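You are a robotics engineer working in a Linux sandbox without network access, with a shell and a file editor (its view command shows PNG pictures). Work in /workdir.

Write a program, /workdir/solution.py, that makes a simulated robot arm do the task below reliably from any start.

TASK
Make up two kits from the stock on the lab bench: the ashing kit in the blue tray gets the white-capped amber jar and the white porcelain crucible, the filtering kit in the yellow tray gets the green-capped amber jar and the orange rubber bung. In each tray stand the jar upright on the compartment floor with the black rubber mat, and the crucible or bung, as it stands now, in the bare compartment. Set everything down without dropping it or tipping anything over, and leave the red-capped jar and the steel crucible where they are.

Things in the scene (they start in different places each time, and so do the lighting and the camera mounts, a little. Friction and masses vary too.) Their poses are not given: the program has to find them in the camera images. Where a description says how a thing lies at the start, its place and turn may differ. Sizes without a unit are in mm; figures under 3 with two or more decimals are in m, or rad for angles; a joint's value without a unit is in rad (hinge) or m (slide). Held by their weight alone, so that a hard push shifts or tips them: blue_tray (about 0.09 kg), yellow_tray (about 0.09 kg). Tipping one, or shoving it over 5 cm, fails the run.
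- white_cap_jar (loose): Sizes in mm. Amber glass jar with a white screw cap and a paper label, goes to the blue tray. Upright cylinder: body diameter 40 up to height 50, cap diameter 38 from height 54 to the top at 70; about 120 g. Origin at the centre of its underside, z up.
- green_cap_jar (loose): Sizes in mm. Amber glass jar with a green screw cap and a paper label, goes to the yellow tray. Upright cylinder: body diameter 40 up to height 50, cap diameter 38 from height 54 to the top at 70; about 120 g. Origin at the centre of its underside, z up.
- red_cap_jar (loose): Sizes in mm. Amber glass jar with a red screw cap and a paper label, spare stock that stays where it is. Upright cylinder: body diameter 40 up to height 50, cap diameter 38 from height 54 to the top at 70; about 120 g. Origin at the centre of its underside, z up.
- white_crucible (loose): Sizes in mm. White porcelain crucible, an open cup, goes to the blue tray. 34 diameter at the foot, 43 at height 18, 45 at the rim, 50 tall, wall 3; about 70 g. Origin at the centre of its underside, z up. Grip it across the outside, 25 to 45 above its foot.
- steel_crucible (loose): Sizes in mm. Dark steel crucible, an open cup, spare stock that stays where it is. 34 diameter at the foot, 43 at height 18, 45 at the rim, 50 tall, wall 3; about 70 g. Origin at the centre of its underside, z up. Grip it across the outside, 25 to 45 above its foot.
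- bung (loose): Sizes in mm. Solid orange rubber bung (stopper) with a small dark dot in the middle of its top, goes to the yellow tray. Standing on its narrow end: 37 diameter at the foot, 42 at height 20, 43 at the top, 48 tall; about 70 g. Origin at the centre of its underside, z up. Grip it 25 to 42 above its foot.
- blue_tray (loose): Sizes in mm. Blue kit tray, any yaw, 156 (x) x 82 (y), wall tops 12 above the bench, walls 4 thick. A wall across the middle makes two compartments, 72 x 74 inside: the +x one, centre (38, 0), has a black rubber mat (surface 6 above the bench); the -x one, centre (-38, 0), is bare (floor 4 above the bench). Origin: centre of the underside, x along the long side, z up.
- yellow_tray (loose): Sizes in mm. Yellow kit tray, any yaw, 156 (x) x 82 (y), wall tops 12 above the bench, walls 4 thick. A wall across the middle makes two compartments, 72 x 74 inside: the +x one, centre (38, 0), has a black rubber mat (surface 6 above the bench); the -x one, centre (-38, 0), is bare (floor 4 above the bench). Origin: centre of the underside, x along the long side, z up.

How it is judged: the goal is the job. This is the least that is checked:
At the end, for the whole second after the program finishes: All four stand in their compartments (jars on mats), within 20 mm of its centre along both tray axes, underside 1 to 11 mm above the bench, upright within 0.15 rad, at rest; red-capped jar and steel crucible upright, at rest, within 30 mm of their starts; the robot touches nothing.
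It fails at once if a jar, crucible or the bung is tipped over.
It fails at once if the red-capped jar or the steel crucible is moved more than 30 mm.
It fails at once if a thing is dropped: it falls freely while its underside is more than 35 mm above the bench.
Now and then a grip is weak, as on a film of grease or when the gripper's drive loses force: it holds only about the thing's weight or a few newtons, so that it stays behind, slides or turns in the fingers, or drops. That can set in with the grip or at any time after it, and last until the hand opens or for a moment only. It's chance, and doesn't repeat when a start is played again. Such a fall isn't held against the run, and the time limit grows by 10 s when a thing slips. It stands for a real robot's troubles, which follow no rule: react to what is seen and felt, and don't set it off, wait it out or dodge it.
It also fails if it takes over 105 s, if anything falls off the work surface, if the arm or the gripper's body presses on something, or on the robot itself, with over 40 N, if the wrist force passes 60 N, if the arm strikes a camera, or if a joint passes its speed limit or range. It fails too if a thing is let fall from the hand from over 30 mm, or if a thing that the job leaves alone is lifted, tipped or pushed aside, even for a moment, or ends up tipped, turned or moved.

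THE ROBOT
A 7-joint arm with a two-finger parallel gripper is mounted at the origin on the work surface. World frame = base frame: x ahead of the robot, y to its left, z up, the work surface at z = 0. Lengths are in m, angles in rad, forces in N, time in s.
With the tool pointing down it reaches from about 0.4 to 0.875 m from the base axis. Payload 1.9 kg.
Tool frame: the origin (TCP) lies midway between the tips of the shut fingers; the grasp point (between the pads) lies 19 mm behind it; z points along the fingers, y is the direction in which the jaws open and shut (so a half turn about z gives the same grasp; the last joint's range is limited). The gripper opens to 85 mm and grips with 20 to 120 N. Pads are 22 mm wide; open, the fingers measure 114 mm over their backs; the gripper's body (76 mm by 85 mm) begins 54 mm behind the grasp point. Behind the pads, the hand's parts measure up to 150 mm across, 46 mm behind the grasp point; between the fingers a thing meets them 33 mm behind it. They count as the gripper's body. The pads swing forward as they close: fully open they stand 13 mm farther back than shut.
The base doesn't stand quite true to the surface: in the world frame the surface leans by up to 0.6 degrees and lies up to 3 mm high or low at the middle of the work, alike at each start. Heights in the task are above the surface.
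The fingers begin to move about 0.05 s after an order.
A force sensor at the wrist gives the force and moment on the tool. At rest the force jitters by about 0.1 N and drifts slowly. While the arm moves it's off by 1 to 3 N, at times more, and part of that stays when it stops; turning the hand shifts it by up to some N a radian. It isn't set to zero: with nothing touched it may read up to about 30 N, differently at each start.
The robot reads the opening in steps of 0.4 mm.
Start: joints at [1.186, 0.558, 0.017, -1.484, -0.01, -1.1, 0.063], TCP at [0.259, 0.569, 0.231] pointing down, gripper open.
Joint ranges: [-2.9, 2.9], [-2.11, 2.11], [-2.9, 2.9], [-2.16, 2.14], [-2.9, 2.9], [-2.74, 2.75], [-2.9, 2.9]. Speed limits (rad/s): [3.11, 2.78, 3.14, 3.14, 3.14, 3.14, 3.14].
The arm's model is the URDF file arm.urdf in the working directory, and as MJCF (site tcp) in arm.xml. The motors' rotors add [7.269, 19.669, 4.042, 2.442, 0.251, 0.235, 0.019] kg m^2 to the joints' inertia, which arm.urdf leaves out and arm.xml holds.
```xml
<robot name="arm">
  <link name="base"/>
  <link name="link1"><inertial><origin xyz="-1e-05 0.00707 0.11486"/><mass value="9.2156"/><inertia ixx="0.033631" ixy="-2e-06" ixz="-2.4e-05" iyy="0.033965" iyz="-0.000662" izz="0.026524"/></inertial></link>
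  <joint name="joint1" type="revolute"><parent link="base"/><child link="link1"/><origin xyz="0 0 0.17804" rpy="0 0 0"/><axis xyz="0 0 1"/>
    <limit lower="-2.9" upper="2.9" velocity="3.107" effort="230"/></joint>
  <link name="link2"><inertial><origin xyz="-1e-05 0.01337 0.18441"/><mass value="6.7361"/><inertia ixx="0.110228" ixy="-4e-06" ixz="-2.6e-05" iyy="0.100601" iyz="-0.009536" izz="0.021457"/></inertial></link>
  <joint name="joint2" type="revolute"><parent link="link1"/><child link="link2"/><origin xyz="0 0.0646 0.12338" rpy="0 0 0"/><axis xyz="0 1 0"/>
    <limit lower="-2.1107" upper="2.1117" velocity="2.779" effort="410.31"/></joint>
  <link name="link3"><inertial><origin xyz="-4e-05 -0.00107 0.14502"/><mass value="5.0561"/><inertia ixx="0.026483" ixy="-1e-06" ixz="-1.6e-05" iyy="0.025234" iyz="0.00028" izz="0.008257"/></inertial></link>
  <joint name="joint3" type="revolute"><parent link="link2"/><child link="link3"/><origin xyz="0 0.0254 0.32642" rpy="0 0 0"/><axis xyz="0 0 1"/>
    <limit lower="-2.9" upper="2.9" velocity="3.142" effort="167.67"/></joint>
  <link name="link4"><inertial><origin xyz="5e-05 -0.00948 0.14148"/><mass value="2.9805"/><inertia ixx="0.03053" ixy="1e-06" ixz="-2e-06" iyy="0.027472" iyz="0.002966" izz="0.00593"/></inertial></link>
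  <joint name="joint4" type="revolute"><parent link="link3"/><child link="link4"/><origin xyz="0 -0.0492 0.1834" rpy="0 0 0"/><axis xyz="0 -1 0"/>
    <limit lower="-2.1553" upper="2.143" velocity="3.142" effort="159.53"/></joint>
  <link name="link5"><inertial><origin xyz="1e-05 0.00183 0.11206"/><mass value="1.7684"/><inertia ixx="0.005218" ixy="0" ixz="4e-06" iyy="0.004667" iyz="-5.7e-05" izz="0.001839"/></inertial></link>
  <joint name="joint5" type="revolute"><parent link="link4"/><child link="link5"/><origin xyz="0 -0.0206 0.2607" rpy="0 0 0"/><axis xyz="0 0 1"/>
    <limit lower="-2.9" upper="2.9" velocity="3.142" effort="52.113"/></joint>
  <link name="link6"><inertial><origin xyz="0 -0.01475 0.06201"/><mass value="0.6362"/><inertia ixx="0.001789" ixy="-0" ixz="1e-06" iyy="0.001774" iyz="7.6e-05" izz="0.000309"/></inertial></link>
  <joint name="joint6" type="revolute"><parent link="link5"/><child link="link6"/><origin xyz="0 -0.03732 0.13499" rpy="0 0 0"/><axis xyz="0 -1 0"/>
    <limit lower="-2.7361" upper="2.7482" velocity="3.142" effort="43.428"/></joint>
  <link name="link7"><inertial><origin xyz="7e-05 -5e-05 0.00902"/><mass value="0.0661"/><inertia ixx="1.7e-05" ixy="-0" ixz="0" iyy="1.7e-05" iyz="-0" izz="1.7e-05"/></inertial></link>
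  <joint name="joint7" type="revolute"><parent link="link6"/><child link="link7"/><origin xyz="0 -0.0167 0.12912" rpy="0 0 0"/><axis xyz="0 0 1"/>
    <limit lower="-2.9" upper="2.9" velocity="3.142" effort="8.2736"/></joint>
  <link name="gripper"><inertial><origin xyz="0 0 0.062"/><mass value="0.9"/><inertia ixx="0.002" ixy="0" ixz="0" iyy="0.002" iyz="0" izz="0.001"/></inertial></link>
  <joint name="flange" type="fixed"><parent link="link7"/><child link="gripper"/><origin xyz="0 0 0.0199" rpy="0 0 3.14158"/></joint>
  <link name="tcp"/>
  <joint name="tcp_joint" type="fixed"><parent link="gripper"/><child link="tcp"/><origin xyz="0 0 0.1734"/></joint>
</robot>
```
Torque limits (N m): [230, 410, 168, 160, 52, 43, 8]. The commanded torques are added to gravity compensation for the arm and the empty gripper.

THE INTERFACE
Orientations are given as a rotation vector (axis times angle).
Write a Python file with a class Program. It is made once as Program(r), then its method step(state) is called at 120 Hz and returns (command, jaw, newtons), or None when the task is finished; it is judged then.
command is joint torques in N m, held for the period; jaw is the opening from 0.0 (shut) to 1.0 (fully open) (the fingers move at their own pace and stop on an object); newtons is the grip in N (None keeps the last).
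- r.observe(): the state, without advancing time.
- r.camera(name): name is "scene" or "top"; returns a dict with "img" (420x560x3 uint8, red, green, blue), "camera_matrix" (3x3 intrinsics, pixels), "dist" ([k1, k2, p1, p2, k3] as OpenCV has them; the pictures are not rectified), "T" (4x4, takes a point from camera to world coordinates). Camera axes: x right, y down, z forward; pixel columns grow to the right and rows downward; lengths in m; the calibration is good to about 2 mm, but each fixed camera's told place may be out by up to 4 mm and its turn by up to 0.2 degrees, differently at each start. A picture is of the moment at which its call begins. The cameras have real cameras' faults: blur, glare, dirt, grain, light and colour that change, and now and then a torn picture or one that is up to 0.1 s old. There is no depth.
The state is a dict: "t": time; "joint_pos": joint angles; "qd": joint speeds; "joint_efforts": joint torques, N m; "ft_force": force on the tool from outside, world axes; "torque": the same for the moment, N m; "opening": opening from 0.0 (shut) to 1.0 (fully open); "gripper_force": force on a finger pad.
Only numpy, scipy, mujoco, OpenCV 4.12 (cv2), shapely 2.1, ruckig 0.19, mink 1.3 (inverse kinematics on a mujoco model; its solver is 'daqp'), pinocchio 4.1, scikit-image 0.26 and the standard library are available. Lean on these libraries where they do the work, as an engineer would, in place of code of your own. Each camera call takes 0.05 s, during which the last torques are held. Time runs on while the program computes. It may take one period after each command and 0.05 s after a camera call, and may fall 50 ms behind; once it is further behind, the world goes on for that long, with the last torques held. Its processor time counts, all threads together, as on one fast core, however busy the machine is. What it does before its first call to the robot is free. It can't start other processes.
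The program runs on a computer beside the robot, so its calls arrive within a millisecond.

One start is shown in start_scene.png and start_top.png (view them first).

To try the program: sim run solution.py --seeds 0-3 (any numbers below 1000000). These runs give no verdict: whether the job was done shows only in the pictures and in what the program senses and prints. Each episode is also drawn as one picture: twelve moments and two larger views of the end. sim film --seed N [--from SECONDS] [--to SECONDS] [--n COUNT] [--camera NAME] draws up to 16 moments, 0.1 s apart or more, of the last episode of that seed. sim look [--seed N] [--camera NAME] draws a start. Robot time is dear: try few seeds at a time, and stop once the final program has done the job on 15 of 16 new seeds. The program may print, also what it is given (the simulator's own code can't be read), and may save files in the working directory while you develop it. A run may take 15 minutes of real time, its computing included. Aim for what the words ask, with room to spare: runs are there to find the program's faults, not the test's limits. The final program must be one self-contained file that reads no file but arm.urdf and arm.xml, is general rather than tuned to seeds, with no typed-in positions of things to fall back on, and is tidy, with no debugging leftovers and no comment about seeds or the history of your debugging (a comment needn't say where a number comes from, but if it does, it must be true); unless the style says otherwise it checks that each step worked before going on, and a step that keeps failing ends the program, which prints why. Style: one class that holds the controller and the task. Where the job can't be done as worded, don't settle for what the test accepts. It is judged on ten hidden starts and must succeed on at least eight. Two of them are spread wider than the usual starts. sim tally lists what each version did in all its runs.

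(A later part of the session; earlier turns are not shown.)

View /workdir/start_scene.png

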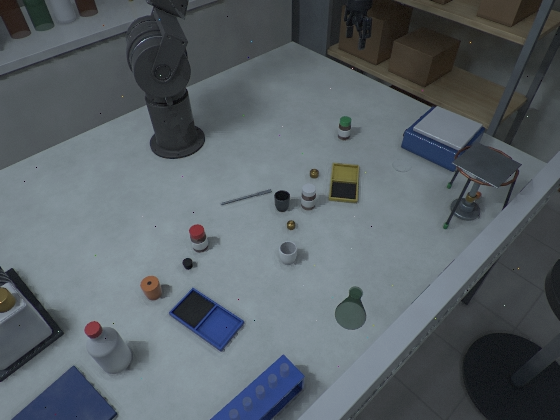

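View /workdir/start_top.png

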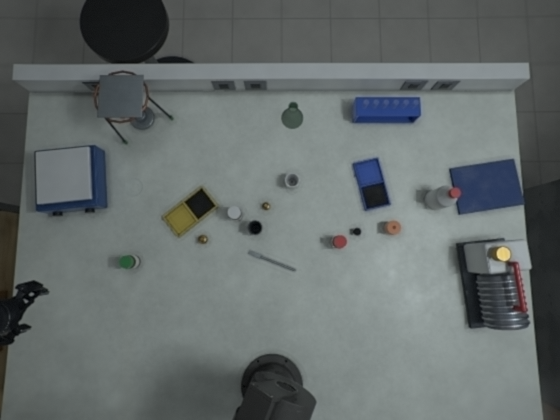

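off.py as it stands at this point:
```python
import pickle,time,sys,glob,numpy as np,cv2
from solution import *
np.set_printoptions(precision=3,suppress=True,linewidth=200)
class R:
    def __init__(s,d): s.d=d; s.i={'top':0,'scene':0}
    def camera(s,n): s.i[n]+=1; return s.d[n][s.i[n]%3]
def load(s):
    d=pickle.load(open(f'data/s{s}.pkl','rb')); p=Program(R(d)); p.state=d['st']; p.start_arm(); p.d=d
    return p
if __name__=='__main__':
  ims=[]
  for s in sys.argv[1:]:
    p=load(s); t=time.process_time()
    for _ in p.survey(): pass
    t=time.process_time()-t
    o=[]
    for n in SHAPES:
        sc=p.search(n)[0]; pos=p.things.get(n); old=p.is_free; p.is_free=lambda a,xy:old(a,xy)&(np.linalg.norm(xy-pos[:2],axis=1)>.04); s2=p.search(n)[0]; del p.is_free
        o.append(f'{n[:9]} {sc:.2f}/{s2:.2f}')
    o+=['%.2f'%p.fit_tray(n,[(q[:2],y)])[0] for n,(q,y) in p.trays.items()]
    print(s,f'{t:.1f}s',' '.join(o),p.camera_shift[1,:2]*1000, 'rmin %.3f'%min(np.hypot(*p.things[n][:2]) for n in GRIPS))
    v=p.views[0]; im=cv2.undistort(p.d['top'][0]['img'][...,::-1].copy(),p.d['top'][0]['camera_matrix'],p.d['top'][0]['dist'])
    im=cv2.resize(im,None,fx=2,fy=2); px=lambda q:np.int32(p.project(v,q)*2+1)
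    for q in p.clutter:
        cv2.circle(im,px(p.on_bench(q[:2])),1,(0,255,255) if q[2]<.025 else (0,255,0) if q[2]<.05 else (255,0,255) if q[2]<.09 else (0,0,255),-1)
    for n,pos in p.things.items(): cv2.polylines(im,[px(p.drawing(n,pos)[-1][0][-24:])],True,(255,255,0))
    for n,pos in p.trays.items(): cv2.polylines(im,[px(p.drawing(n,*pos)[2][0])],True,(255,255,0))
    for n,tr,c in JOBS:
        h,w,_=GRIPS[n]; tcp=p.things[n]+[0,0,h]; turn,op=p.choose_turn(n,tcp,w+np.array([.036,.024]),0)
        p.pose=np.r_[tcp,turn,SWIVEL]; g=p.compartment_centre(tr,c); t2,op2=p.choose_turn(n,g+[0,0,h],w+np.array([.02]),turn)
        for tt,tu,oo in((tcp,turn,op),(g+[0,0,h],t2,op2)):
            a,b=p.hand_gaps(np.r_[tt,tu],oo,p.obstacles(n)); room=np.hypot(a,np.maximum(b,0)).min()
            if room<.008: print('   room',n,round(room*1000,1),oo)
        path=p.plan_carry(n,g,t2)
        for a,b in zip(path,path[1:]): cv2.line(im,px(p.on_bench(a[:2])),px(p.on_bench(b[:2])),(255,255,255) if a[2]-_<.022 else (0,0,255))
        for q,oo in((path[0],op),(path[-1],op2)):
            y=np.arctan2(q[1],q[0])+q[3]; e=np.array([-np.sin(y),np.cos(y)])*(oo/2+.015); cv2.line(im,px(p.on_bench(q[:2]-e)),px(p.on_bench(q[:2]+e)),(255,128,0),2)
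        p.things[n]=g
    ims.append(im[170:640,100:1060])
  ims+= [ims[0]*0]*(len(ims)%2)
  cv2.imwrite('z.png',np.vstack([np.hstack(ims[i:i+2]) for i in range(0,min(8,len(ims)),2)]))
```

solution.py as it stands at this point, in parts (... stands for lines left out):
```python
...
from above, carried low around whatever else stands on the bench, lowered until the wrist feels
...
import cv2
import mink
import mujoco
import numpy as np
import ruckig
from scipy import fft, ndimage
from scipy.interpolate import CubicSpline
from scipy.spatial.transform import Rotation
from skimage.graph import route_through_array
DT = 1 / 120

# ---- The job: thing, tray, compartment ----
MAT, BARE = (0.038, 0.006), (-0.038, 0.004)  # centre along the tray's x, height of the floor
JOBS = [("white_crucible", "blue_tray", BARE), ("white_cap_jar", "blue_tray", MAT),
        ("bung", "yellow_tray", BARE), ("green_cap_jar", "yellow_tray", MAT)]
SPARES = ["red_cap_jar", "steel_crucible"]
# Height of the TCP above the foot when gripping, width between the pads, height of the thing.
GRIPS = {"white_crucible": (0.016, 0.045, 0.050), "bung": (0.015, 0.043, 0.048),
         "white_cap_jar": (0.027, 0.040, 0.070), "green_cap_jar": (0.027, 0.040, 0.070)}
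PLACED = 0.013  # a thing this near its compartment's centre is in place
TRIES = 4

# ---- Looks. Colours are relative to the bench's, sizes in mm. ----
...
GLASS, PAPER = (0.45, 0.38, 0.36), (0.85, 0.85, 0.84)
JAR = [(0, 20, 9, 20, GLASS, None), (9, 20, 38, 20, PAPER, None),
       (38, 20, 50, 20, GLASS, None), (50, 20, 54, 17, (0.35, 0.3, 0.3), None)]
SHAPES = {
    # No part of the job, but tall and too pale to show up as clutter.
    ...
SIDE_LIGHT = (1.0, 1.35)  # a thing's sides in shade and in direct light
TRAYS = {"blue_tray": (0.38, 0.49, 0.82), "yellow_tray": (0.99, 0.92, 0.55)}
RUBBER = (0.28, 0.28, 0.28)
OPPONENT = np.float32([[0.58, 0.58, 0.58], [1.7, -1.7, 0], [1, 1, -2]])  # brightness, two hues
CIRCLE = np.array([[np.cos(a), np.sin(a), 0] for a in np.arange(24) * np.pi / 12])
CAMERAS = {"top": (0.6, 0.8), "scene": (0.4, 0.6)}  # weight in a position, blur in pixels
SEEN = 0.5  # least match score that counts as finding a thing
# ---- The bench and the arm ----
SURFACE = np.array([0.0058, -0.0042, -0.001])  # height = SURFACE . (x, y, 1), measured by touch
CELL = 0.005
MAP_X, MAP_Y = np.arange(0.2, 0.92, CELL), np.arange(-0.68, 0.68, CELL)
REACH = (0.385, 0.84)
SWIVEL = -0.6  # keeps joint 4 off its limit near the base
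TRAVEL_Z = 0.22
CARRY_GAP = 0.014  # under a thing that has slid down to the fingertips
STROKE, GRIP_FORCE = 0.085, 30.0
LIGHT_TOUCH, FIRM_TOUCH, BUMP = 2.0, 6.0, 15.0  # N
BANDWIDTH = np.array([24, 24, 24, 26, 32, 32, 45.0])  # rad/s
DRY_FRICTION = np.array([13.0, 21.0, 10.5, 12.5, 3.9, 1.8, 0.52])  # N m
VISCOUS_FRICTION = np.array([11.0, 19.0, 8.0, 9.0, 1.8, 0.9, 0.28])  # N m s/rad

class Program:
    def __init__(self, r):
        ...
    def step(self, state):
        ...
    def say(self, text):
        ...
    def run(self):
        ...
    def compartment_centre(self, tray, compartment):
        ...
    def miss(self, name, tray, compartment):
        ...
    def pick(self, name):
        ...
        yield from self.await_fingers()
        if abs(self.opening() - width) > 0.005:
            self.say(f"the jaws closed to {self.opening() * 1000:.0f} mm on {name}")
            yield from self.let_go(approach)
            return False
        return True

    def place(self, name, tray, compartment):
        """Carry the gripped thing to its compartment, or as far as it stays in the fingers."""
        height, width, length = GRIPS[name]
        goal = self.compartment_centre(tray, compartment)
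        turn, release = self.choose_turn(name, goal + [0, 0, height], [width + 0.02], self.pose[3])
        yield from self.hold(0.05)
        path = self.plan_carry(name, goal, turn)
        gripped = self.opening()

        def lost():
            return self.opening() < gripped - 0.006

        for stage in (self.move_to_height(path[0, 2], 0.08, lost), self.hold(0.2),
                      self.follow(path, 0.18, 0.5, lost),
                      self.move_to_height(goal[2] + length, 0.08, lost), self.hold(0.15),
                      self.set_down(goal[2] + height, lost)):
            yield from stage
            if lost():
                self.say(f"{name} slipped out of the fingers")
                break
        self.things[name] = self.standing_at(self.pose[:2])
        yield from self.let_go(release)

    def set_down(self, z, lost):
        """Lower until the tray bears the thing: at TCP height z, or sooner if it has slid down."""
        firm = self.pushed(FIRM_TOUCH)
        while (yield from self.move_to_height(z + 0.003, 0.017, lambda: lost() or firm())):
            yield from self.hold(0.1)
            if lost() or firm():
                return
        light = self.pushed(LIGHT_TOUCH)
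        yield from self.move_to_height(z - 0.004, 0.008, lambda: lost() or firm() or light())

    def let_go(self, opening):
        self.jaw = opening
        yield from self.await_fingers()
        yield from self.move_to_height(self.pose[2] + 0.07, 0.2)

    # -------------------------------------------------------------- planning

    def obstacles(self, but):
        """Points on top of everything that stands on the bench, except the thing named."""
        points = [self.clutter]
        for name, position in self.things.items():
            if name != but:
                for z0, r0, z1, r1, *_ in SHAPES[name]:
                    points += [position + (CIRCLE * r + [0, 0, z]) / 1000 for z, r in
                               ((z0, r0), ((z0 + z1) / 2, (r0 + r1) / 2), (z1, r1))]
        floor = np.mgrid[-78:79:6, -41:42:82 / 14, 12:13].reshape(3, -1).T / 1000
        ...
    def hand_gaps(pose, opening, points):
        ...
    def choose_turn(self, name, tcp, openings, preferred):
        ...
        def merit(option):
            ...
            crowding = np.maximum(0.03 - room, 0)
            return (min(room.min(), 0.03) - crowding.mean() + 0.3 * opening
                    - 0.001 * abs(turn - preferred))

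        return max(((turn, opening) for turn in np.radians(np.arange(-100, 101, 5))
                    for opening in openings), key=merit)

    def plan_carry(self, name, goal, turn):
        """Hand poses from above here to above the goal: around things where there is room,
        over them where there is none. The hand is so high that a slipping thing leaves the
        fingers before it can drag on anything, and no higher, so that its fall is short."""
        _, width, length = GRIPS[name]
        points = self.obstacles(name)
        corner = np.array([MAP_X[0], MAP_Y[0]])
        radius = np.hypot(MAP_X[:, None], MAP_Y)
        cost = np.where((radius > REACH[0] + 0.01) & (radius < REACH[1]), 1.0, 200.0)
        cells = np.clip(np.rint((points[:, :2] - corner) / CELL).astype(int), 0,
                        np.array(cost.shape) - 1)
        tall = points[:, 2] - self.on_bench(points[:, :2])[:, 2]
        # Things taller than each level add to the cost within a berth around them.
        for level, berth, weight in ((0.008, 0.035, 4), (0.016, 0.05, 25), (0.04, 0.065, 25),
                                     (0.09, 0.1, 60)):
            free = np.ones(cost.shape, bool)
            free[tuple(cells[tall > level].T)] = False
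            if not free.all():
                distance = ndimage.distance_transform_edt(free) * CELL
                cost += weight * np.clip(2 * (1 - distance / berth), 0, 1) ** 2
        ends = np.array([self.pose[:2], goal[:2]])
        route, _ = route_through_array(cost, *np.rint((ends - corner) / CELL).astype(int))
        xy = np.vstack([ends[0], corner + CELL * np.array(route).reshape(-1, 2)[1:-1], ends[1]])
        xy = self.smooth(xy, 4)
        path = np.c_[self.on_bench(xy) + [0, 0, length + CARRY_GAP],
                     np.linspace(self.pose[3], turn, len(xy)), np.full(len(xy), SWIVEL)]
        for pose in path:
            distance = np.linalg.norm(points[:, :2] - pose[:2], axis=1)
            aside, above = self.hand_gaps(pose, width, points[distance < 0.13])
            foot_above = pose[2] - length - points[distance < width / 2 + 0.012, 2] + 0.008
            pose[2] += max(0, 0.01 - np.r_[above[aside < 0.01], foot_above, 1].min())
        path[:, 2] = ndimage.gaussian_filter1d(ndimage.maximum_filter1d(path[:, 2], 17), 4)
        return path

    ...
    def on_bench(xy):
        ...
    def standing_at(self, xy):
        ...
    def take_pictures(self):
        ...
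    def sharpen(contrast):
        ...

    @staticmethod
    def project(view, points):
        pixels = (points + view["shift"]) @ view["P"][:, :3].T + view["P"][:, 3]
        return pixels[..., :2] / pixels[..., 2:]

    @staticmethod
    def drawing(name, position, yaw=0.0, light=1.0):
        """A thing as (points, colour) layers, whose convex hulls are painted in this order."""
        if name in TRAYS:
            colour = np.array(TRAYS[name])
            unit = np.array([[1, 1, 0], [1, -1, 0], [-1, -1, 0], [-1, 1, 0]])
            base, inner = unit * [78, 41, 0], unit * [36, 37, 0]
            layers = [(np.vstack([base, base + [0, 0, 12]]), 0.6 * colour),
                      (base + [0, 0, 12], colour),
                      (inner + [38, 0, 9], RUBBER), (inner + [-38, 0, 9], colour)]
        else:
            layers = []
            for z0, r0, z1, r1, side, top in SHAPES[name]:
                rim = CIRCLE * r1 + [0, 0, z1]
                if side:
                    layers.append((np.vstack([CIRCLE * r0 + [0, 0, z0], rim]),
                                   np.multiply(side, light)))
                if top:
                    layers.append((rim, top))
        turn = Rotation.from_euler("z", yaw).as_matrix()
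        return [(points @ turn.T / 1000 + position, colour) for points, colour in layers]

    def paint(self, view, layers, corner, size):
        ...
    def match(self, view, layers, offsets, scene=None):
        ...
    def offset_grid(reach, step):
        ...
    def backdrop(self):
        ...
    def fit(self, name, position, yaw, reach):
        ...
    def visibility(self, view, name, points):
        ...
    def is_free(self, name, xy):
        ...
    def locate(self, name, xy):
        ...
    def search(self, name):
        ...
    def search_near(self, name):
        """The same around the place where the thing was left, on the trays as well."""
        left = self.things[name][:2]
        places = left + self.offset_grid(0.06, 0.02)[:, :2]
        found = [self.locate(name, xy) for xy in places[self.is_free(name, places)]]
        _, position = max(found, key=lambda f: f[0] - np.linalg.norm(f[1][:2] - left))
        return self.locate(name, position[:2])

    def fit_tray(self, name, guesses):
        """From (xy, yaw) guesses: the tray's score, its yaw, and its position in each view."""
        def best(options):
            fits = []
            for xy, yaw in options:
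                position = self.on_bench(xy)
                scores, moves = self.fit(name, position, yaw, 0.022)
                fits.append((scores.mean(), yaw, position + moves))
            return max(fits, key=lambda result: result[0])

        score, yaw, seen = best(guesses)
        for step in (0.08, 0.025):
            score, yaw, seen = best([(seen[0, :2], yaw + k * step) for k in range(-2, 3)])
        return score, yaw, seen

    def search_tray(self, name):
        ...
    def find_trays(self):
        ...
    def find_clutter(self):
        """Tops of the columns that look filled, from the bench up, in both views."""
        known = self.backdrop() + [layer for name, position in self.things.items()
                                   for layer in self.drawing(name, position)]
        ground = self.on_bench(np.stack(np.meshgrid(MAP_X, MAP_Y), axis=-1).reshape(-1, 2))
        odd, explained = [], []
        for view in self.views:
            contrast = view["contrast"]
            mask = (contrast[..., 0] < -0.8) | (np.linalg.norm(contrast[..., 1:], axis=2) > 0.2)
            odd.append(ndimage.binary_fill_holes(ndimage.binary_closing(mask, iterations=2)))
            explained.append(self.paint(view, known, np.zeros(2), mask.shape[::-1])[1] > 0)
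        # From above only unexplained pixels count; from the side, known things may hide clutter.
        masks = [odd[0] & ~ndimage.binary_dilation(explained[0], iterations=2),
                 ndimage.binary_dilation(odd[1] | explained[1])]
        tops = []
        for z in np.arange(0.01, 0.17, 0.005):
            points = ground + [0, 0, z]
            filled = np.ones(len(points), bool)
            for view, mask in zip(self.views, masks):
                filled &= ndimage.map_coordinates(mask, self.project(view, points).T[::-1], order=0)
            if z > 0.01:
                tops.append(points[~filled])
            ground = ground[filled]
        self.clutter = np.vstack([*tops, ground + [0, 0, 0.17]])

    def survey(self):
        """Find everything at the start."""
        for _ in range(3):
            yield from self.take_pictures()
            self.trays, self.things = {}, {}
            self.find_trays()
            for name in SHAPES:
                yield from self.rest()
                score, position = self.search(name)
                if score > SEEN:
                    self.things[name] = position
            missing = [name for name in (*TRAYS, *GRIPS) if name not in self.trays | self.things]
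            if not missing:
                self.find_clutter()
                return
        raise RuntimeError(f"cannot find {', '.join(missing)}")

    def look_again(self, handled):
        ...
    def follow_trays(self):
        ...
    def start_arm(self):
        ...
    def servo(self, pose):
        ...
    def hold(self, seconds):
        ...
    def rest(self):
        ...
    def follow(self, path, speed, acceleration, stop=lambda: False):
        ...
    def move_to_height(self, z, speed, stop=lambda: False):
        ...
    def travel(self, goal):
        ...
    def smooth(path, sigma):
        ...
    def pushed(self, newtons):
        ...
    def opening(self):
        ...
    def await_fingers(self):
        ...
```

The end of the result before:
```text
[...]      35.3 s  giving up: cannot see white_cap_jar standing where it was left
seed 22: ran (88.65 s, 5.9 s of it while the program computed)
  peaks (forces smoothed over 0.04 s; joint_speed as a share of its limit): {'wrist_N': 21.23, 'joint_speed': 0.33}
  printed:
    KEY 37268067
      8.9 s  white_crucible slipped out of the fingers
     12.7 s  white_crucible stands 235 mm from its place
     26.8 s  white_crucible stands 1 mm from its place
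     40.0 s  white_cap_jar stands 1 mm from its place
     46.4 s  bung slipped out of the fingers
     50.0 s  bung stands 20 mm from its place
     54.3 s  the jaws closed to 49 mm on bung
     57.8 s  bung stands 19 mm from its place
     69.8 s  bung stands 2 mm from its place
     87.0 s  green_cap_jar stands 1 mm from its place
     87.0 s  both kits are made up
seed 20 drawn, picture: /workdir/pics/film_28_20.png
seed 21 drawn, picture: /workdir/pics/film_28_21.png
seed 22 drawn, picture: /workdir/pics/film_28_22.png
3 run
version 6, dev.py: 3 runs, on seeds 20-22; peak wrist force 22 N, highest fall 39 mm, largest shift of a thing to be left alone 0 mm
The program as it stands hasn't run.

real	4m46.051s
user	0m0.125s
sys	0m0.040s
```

```bash
cd /workdir; cat > shots.py <<'E'
import pickle,cv2,numpy as np,sys
rows=[]
for a in sys.argv[1:]:
    s,k=a.split(':'); sh=pickle.load(open(f'logs/s{s}.pkl','rb'))['shots']; k=int(k)*6
    x=sh[k][2]['img'][110:300,100:460,::-1]; y=sh[k+1][2]['img'][120:310,100:460,::-1]
    rows.append(cv2.resize(np.hstack([x,y]),None,fx=2.5,fy=2.5,interpolation=cv2.INTER_CUBIC))
cv2.imwrite('z.png',np.vstack(rows))
E
python shots.py 20:4 21:3 22:4; python - <<'E'
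import pickle,numpy as np
np.set_printoptions(precision=3,suppress=True,linewidth=200)
for s,a,b in((21,29.5,30.1),(20,45.3,45.9),(22,46,46.5)):
    L=pickle.load(open(f'logs/s{s}.pkl','rb'))['log'];M=L[(L[:,0]>a)&(L[:,0]<b)][::4]
    print(np.c_[M[:,0],M[:,15:18],M[:,23]*85,M[:,24],M[:,22]])
E
```

View /workdir/z.png

```text
[[29.508  0.45  -0.229  0.087 38.839 30.347 -2.151]
 [29.542  0.45  -0.223  0.087 38.839 30.347 -1.628]
 [29.575  0.45  -0.217  0.087 38.839 30.346 -1.725]
 [29.608  0.45  -0.211  0.087 38.839 30.345 -0.344]
 [29.642  0.45  -0.205  0.087 38.839 30.344 -0.986]
 [29.675  0.45  -0.199  0.087 40.977  0.    -1.089]
 [29.708  0.45  -0.193  0.087 42.759  0.    -2.414]
 [29.742  0.45  -0.187  0.087 39.196  0.    -1.949]
 [29.775  0.45  -0.181  0.087 34.563  0.    -0.951]
 [29.808  0.45  -0.176  0.087 29.575  0.     0.505]
 [29.842  0.45  -0.171  0.086 24.586  0.     0.104]
 [29.875  0.45  -0.17   0.086 19.598  0.    -0.248]
 [29.908  0.45  -0.169  0.086 14.609  0.    -0.504]
 [29.942  0.45  -0.169  0.086  9.621  0.    -0.359]
 [29.975  0.45  -0.169  0.086  8.552  0.    -0.571]
 [30.008  0.45  -0.169  0.086 13.184  0.    -0.466]
 [30.042  0.45  -0.169  0.086 17.816  0.    -0.258]
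 [30.075  0.45  -0.169  0.086 22.805  0.    -0.645]]
[[45.308  0.522 -0.332  0.088 42.402  0.     1.951]
 [45.342  0.523 -0.326  0.088 42.759  0.     1.299]
 [45.375  0.524 -0.32   0.088 42.759  0.     1.688]
 [45.408  0.524 -0.314  0.088 42.759  0.     1.612]
 [45.442  0.524 -0.308  0.088 42.759  0.     1.778]
 [45.475  0.524 -0.302  0.088 42.759  0.     2.506]
 [45.508  0.524 -0.297  0.088 42.759  0.     1.656]
 [45.542  0.523 -0.291  0.088 42.759  0.     2.212]
 [45.575  0.523 -0.285  0.088 40.265  0.     0.588]
 [45.608  0.522 -0.279  0.088 35.632  0.     0.417]
 [45.642  0.522 -0.273  0.088 31.     0.     0.501]
 [45.675  0.522 -0.268  0.088 26.012  0.     1.194]
 [45.708  0.523 -0.266  0.088 21.023  0.     1.624]
 [45.742  0.523 -0.265  0.088 16.035  0.     1.809]
 [45.775  0.523 -0.265  0.088 11.046  0.     2.029]
 [45.808  0.523 -0.265  0.088  7.839  0.     1.892]
 [45.842  0.523 -0.265  0.088 11.759  0.     2.043]
 [45.875  0.523 -0.265  0.088 16.747  0.     1.68 ]]
[[ 46.008   0.557   0.075   0.064  41.69   30.454 -17.714]
 [ 46.042   0.562   0.075   0.064  44.897   0.    -16.229]
 [ 46.075   0.568   0.075   0.064  45.609   0.    -16.235]
 [ 46.108   0.574   0.075   0.064  45.609   0.    -15.449]
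 [ 46.142   0.579   0.075   0.064  45.609   0.    -15.764]
 [ 46.175   0.585   0.075   0.064  45.609   0.    -16.313]
 [ 46.208   0.59    0.075   0.064  45.609   0.    -16.252]
 [ 46.242   0.594   0.075   0.064  45.609   0.    -15.659]
 [ 46.275   0.599   0.075   0.064  45.609   0.    -17.528]
 [ 46.308   0.602   0.076   0.064  45.253   0.    -17.406]
 [ 46.342   0.605   0.076   0.064  40.977   0.    -17.565]
 [ 46.375   0.608   0.076   0.064  36.345   0.    -16.205]
 [ 46.408   0.609   0.076   0.064  31.356   0.    -15.861]
 [ 46.442   0.609   0.076   0.064  26.368   0.    -16.271]
 [ 46.475   0.609   0.076   0.064  21.379   0.    -16.289]]
```

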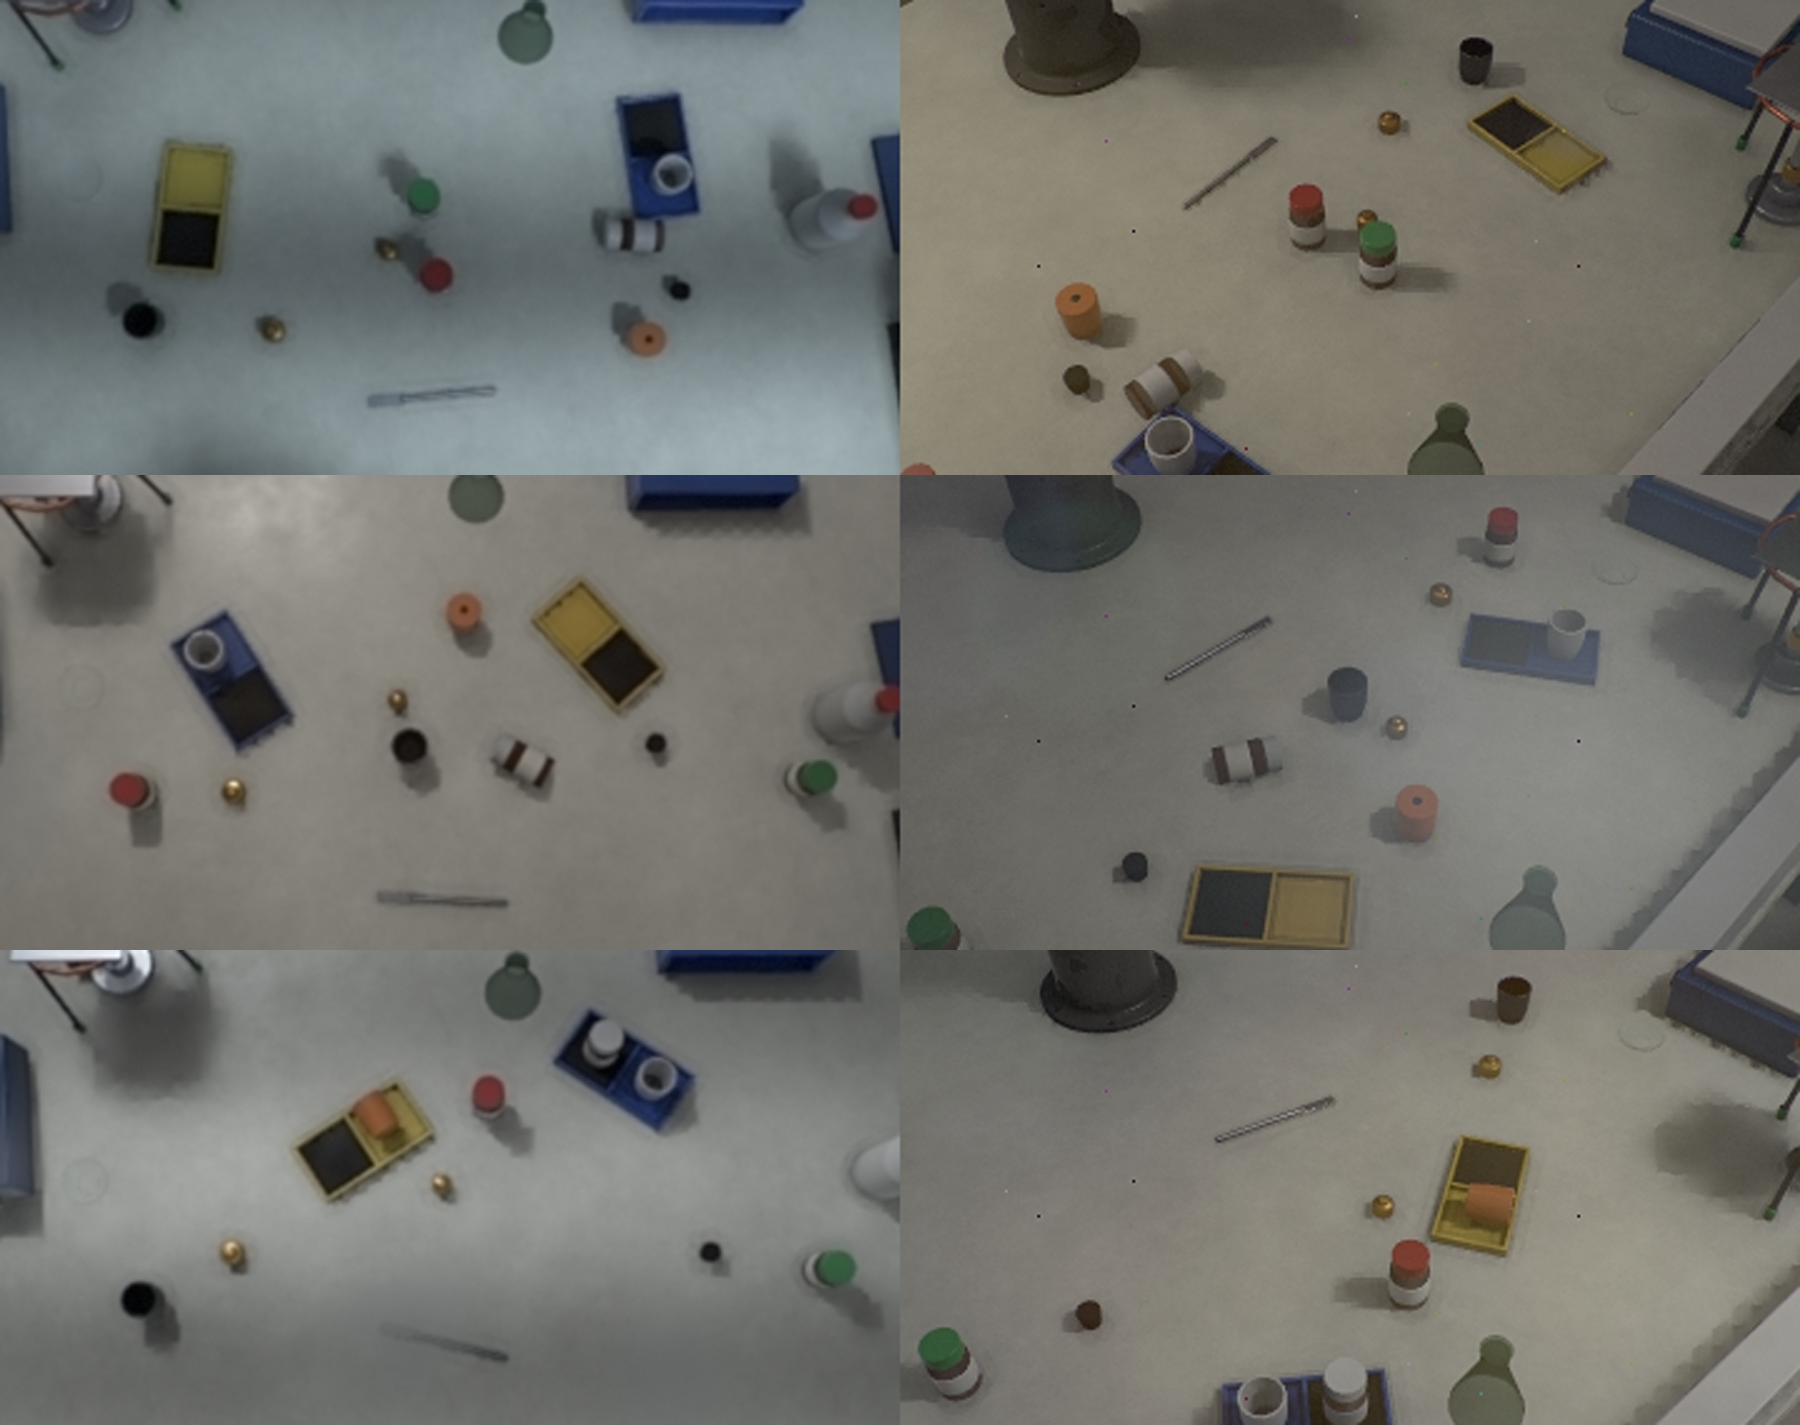

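```bash
cd /workdir; python - <<'E'
s=open('solution.py').read()
def rep(a,b):
    global s
    assert s.count(a)==1,a
    s=s.replace(a,b)
def span(a,b,new):
    global s
    i=s.index(a); j=s.index(b,i); s=s[:i]+new+s[j:]
span("# Height of the TCP above the foot","PLACED =",'''# Height of the TCP above the foot when gripping, width between the pads, and the height at which
# that width ends: once the thing has slid down so far, the jaws close further and tell of it.
GRIPS = {"white_crucible": (0.021, 0.045, 0.050), "bung": (0.019, 0.043, 0.048),
         "white_cap_jar": (0.035, 0.040, 0.050), "green_cap_jar": (0.035, 0.040, 0.050)}
''')
rep("CARRY_GAP = 0.014  # under a thing that has slid down to the fingertips","CARRY_GAP = 0.006  # left under a thing that has slid down as far as it can unnoticed")
span("    def place(","    def set_down(",'''    def place(self, name, tray, compartment):
        """Carry the gripped thing to its compartment, or as far as the grip allows, and let go."""
        height, width, hang = GRIPS[name]
        goal = self.compartment_centre(tray, compartment)
        gripped, release = self.opening(), width + 0.02

        def slid():
            return self.opening() < gripped - 0.001

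        def lost():
            return self.opening() < gripped - 0.006

        if (yield from self.carry(name, goal, hang, slid)):
            yield from self.hold(0.2)
            if not lost():
                self.say(f"{name} is sliding in the fingers")
                room = np.linalg.norm(self.obstacles(name)[:, :2] - self.pose[:2], axis=1).min()
                if room > 0.05:
                    goal = self.on_bench(self.pose[:2])
                elif np.linalg.norm(goal[:2] - self.pose[:2]) > 0.008:
                    yield from self.carry(name, goal, SHAPES[name][-1][2] / 1000, lost)
        if not lost():
            yield from self.set_down(goal[2] + height, lost)
        if lost():
            self.say(f"{name} slipped out of the fingers")
        self.things[name] = self.standing_at(self.pose[:2])
        yield from self.let_go(release)

    def carry(self, name, goal, hang, stop):
        """Bring the thing, which may hang so far below the TCP, to just above the goal.
        True if stop() ended that early."""
        height, width, _ = GRIPS[name]
        turn, _ = self.choose_turn(name, goal + [0, 0, height], [width + 0.02], self.pose[3])
        yield from self.hold(0.05)
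        path = self.plan_carry(name, goal, turn, hang)
        for stage in (self.move_to_height(path[0, 2], 0.06, stop), self.hold(0.2),
                      self.follow(path, 0.13, 0.4, stop),
                      self.move_to_height(goal[2] + hang, 0.06, stop), self.hold(0.15)):
            yield from stage
            if stop():
                return True
        return False

''')
rep("def plan_carry(self, name, goal, turn):","def plan_carry(self, name, goal, turn, hang):")
rep('''The hand is so high that a slipping thing leaves the
        fingers before it can drag on anything, and no higher, so that its fall is short."""''','''The hand is so high that a slipping thing is felt
        before it can drag on anything, and no higher, so that its fall is short."""''')
rep("_, width, length = GRIPS[name]","width = GRIPS[name][1]")
rep("length + CARRY_GAP","hang + CARRY_GAP")
span("            foot_above = ","        path[:, 2] = nd",'''            foot_above = pose[2] - hang - points[distance < width / 2 + 0.015, 2]
            pose[2] += np.r_[0, 0.01 - above[aside < 0.012], 0.002 - foot_above].max()
''')
# lying check
rep("def drawing(name, position, yaw=0.0, light=1.0):","def drawing(name, position, yaw=0.0, light=1.0):")
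rep("    def fit_tray(",'''    def is_lying(self, name):
        """Whether the thing's drawing fits the pictures better on its side than upright."""
        position = self.things[name]
        middle = np.array([0, 0, SHAPES[name][-1][2] / 2000])
        upright = self.fit(name, position, 0.0, 0.012)[0].mean()
        offsets = self.offset_grid(0.024, 0.002)
        for yaw in np.arange(16) * np.pi / 8:
            turn = Rotation.from_euler("yz", [np.pi / 2, yaw])
            layers = [(turn.apply(points - middle) + position + [0, 0, 0.021], colour)
                      for points, colour in self.drawing(name, np.zeros(3), light=1.15)
                      if np.ptp(points[:, 2]) > 0]
            scores = [self.match(view, layers, offsets, self.backdrop() + layers)
                      for view in self.views]
            self.dbg.append(np.mean(scores, axis=0).max() - upright)
        return False

    def fit_tray(''')
span("        odd, explained = [], []","    def survey(",'''        faint, strong, explained = [], [], []
        for view in self.views:
            dark, hue = -view["contrast"][..., 0], np.linalg.norm(view["contrast"][..., 1:], axis=2)
            mask = ndimage.binary_closing((dark > 0.45) | (hue > 0.14), iterations=2)
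            faint.append(ndimage.binary_fill_holes(mask))
            strong.append(ndimage.binary_dilation((dark > 0.9) | (hue > 0.25)))
            explained.append(self.paint(view, known, np.zeros(2), mask.shape[::-1])[1] > 0)
        # From above only unexplained pixels count; from the side, known things may hide clutter.
        filled = [faint[0] & ~ndimage.binary_dilation(explained[0], iterations=2),
                  ndimage.binary_dilation(faint[1] | explained[1])]
        strong[1] &= ~ndimage.binary_dilation(explained[1], iterations=2)

        def sample(masks, points):
            return [ndimage.map_coordinates(mask, self.project(view, points).T[::-1], order=0)
                    for view, mask in zip(self.views, masks)]

        # Shadows are faint in both views; glare makes a real thing faint in one at most.
        low = ground + [0, 0, 0.01]
        columns = low[np.all(sample(filled, low), axis=0) & np.any(sample(strong, low), axis=0)]
        tops = []
        for _ in range(32):
            columns = columns + [0, 0, 0.005]
            goes_on = np.all(sample(filled, columns), axis=0)
            tops.append(columns[~goes_on])
            columns = columns[goes_on]
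        self.clutter = np.vstack([*tops, columns])

''')
open('solution.py','w').write(s)
E
sed -i 's/p.plan_carry(n,g,t2)/p.plan_carry(n,g,t2,_)/' off.py
python - <<'E'
import pickle
for s in (20,21,22):
    sh=pickle.load(open(f'logs/s{s}.pkl','rb'))['shots']; d=pickle.load(open('data/s1.pkl','rb'))
    for n in('top','scene'): d[n]=[c for _,m,c in sh[:6] if m==n]
    pickle.dump(d,open(f'data/s{s}.pkl','wb'))
E
cat > ly.py <<'E'
from off import *
for s in sys.argv[1:]:
    sh=pickle.load(open(f'logs/s{s}.pkl','rb'))['shots']
    p=load(s); mk=lambda k:R({n:[c for _,m,c in sh[6*k:6*k+6] if m==n] for n in CAMERAS})
    for _ in p.survey(): pass
    def t(n):
        p.dbg=[];p.is_lying(n);return f'{n} {p.locate(n,p.things[n][:2])[0]:.2f} {max(p.dbg):+.2f}'
    print(s,'start',[t(n) for n in GRIPS])
    for k in ([-1] if s!='22' else [4,5,-1]):
      p.robot=mk(k%(len(sh)//6))
      for _ in p.take_pictures(): pass
      for j in JOBS: p.things[j[0]]=p.compartment_centre(*j[1:])
      for j in JOBS: p.things[j[0]]=p.search_near(j[0])[1]
      print(s,k,[t(n) for n in GRIPS])
E
export OMP_NUM_THREADS=1; python ly.py 22 1 2 10 > a.txt & python ly.py 11 12 13 14 15 >b.txt & python off.py 21 0 5 11 12 14 6 2 | grep -v room; wait; cat a.txt b.txt
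```

View /workdir/z.png

```text
21 9.8s flask 0.87/0.22 bottle 0.88/0.55 steel_cru 0.85/0.49 bung 0.87/0.59 red_cap_j 0.91/0.58 green_cap 0.87/0.38 white_cap 0.85/0.39 white_cru 0.76/0.47 0.90 0.88 [-3.6 -0.6] rmin 0.480
0 8.6s flask 0.92/0.32 bottle 0.95/0.59 steel_cru 0.89/0.41 bung 0.96/0.59 red_cap_j 0.89/0.58 green_cap 0.85/0.40 white_cap 0.81/0.44 white_cru 0.68/0.42 0.77 0.86 [-5.1  0.9] rmin 0.492
5 8.6s flask 0.90/0.32 bottle 0.88/0.60 steel_cru 0.88/0.46 bung 0.96/0.60 red_cap_j 0.94/0.57 green_cap 0.88/0.39 white_cap 0.81/0.41 white_cru 0.83/0.51 0.89 0.86 [-0.3  0.3] rmin 0.518
11 8.9s flask 0.93/0.29 bottle 0.81/0.55 steel_cru 0.92/0.48 bung 0.94/0.62 red_cap_j 0.88/0.55 green_cap 0.85/0.37 white_cap 0.79/0.47 white_cru 0.84/0.47 0.94 0.87 [ 0.  -1.5] rmin 0.437
12 8.7s flask 0.94/0.30 bottle 0.74/0.44 steel_cru 0.93/0.49 bung 0.93/0.61 red_cap_j 0.90/0.56 green_cap 0.84/0.42 white_cap 0.83/0.50 white_cru 0.72/0.44 0.92 0.89 [ 2.4 -2.7] rmin 0.460
14 7.7s flask 0.92/0.20 bottle 0.91/0.59 steel_cru 0.94/0.39 bung 0.94/0.55 red_cap_j 0.94/0.60 green_cap 0.67/0.42 white_cap 0.87/0.48 white_cru 0.80/0.48 0.93 0.93 [ 0.3 -0.3] rmin 0.518
6 8.7s flask 0.90/0.35 bottle 0.89/0.63 steel_cru 0.91/0.46 bung 0.96/0.64 red_cap_j 0.95/0.64 green_cap 0.91/0.37 white_cap 0.85/0.46 white_cru 0.82/0.51 0.94 0.88 [0.6 1.8] rmin 0.472
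2 8.3s flask 0.88/0.40 bottle 0.90/0.63 steel_cru 0.86/0.43 bung 0.96/0.61 red_cap_j 0.88/0.58 green_cap 0.87/0.38 white_cap 0.88/0.47 white_cru 0.83/0.44 0.87 0.87 [-3.3  1.5] rmin 0.509
22 start ['white_crucible 0.80 -0.48', 'bung 0.86 -0.05', 'white_cap_jar 0.86 -0.43', 'green_cap_jar 0.91 -0.50']
22 4 ['white_crucible 0.81 -0.27', 'bung 0.87 +0.01', 'white_cap_jar 0.91 -0.47', 'green_cap_jar -0.06 +0.12']
22 5 ['white_crucible 0.81 -0.27', 'bung 0.87 +0.00', 'white_cap_jar 0.91 -0.47', 'green_cap_jar 0.00 +0.11']
22 -1 ['white_crucible 0.81 -0.27', 'bung 0.89 -0.00', 'white_cap_jar 0.91 -0.47', 'green_cap_jar 0.86 -0.38']
1 start ['white_crucible 0.83 -0.38', 'bung 0.95 -0.07', 'white_cap_jar 0.87 -0.49', 'green_cap_jar 0.87 -0.36']
1 -1 ['white_crucible 0.84 -0.22', 'bung 0.95 -0.03', 'white_cap_jar 0.93 -0.41', 'green_cap_jar 0.90 -0.33']
2 start ['white_crucible 0.84 -0.50', 'bung 0.96 -0.08', 'white_cap_jar 0.87 -0.44', 'green_cap_jar 0.87 -0.42']
2 -1 ['white_crucible 0.77 -0.23', 'bung 0.93 -0.03', 'white_cap_jar 0.88 -0.42', 'green_cap_jar 0.88 -0.41']
10 start ['white_crucible 0.77 -0.39', 'bung 0.94 -0.07', 'white_cap_jar 0.82 -0.39', 'green_cap_jar 0.87 -0.38']
10 -1 ['white_crucible 0.84 -0.20', 'bung 0.89 -0.04', 'white_cap_jar 0.93 -0.45', 'green_cap_jar 0.91 -0.45']
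11 start ['white_crucible 0.84 -0.51', 'bung 0.94 -0.06', 'white_cap_jar 0.78 -0.36', 'green_cap_jar 0.85 -0.42']
11 -1 ['white_crucible 0.85 -0.17', 'bung 0.94 -0.04', 'white_cap_jar 0.91 -0.39', 'green_cap_jar 0.93 -0.49']
12 start ['white_crucible 0.72 -0.46', 'bung 0.93 -0.08', 'white_cap_jar 0.83 -0.49', 'green_cap_jar 0.84 -0.44']
12 -1 ['white_crucible 0.80 -0.24', 'bung 0.95 -0.04', 'white_cap_jar 0.94 -0.46', 'green_cap_jar 0.87 -0.36']
13 start ['white_crucible 0.83 -0.48', 'bung 0.95 -0.09', 'white_cap_jar 0.86 -0.49', 'green_cap_jar 0.80 -0.38']
13 -1 ['white_crucible 0.88 -0.25', 'bung 0.94 -0.03', 'white_cap_jar 0.93 -0.50', 'green_cap_jar 0.89 -0.44']
14 start ['white_crucible 0.80 -0.47', 'bung 0.94 -0.10', 'white_cap_jar 0.87 -0.40', 'green_cap_jar 0.67 -0.33']
14 -1 ['white_crucible 0.85 -0.26', 'bung 0.96 -0.04', 'white_cap_jar 0.93 -0.49', 'green_cap_jar 0.91 -0.47']
15 start ['white_crucible 0.73 -0.40', 'bung 0.95 -0.08', 'white_cap_jar 0.84 -0.32', 'green_cap_jar 0.89 -0.44']
15 -1 ['white_crucible 0.86 -0.15', 'bung 0.93 -0.03', 'white_cap_jar 0.91 -0.40', 'green_cap_jar 0.89 -0.34']
```

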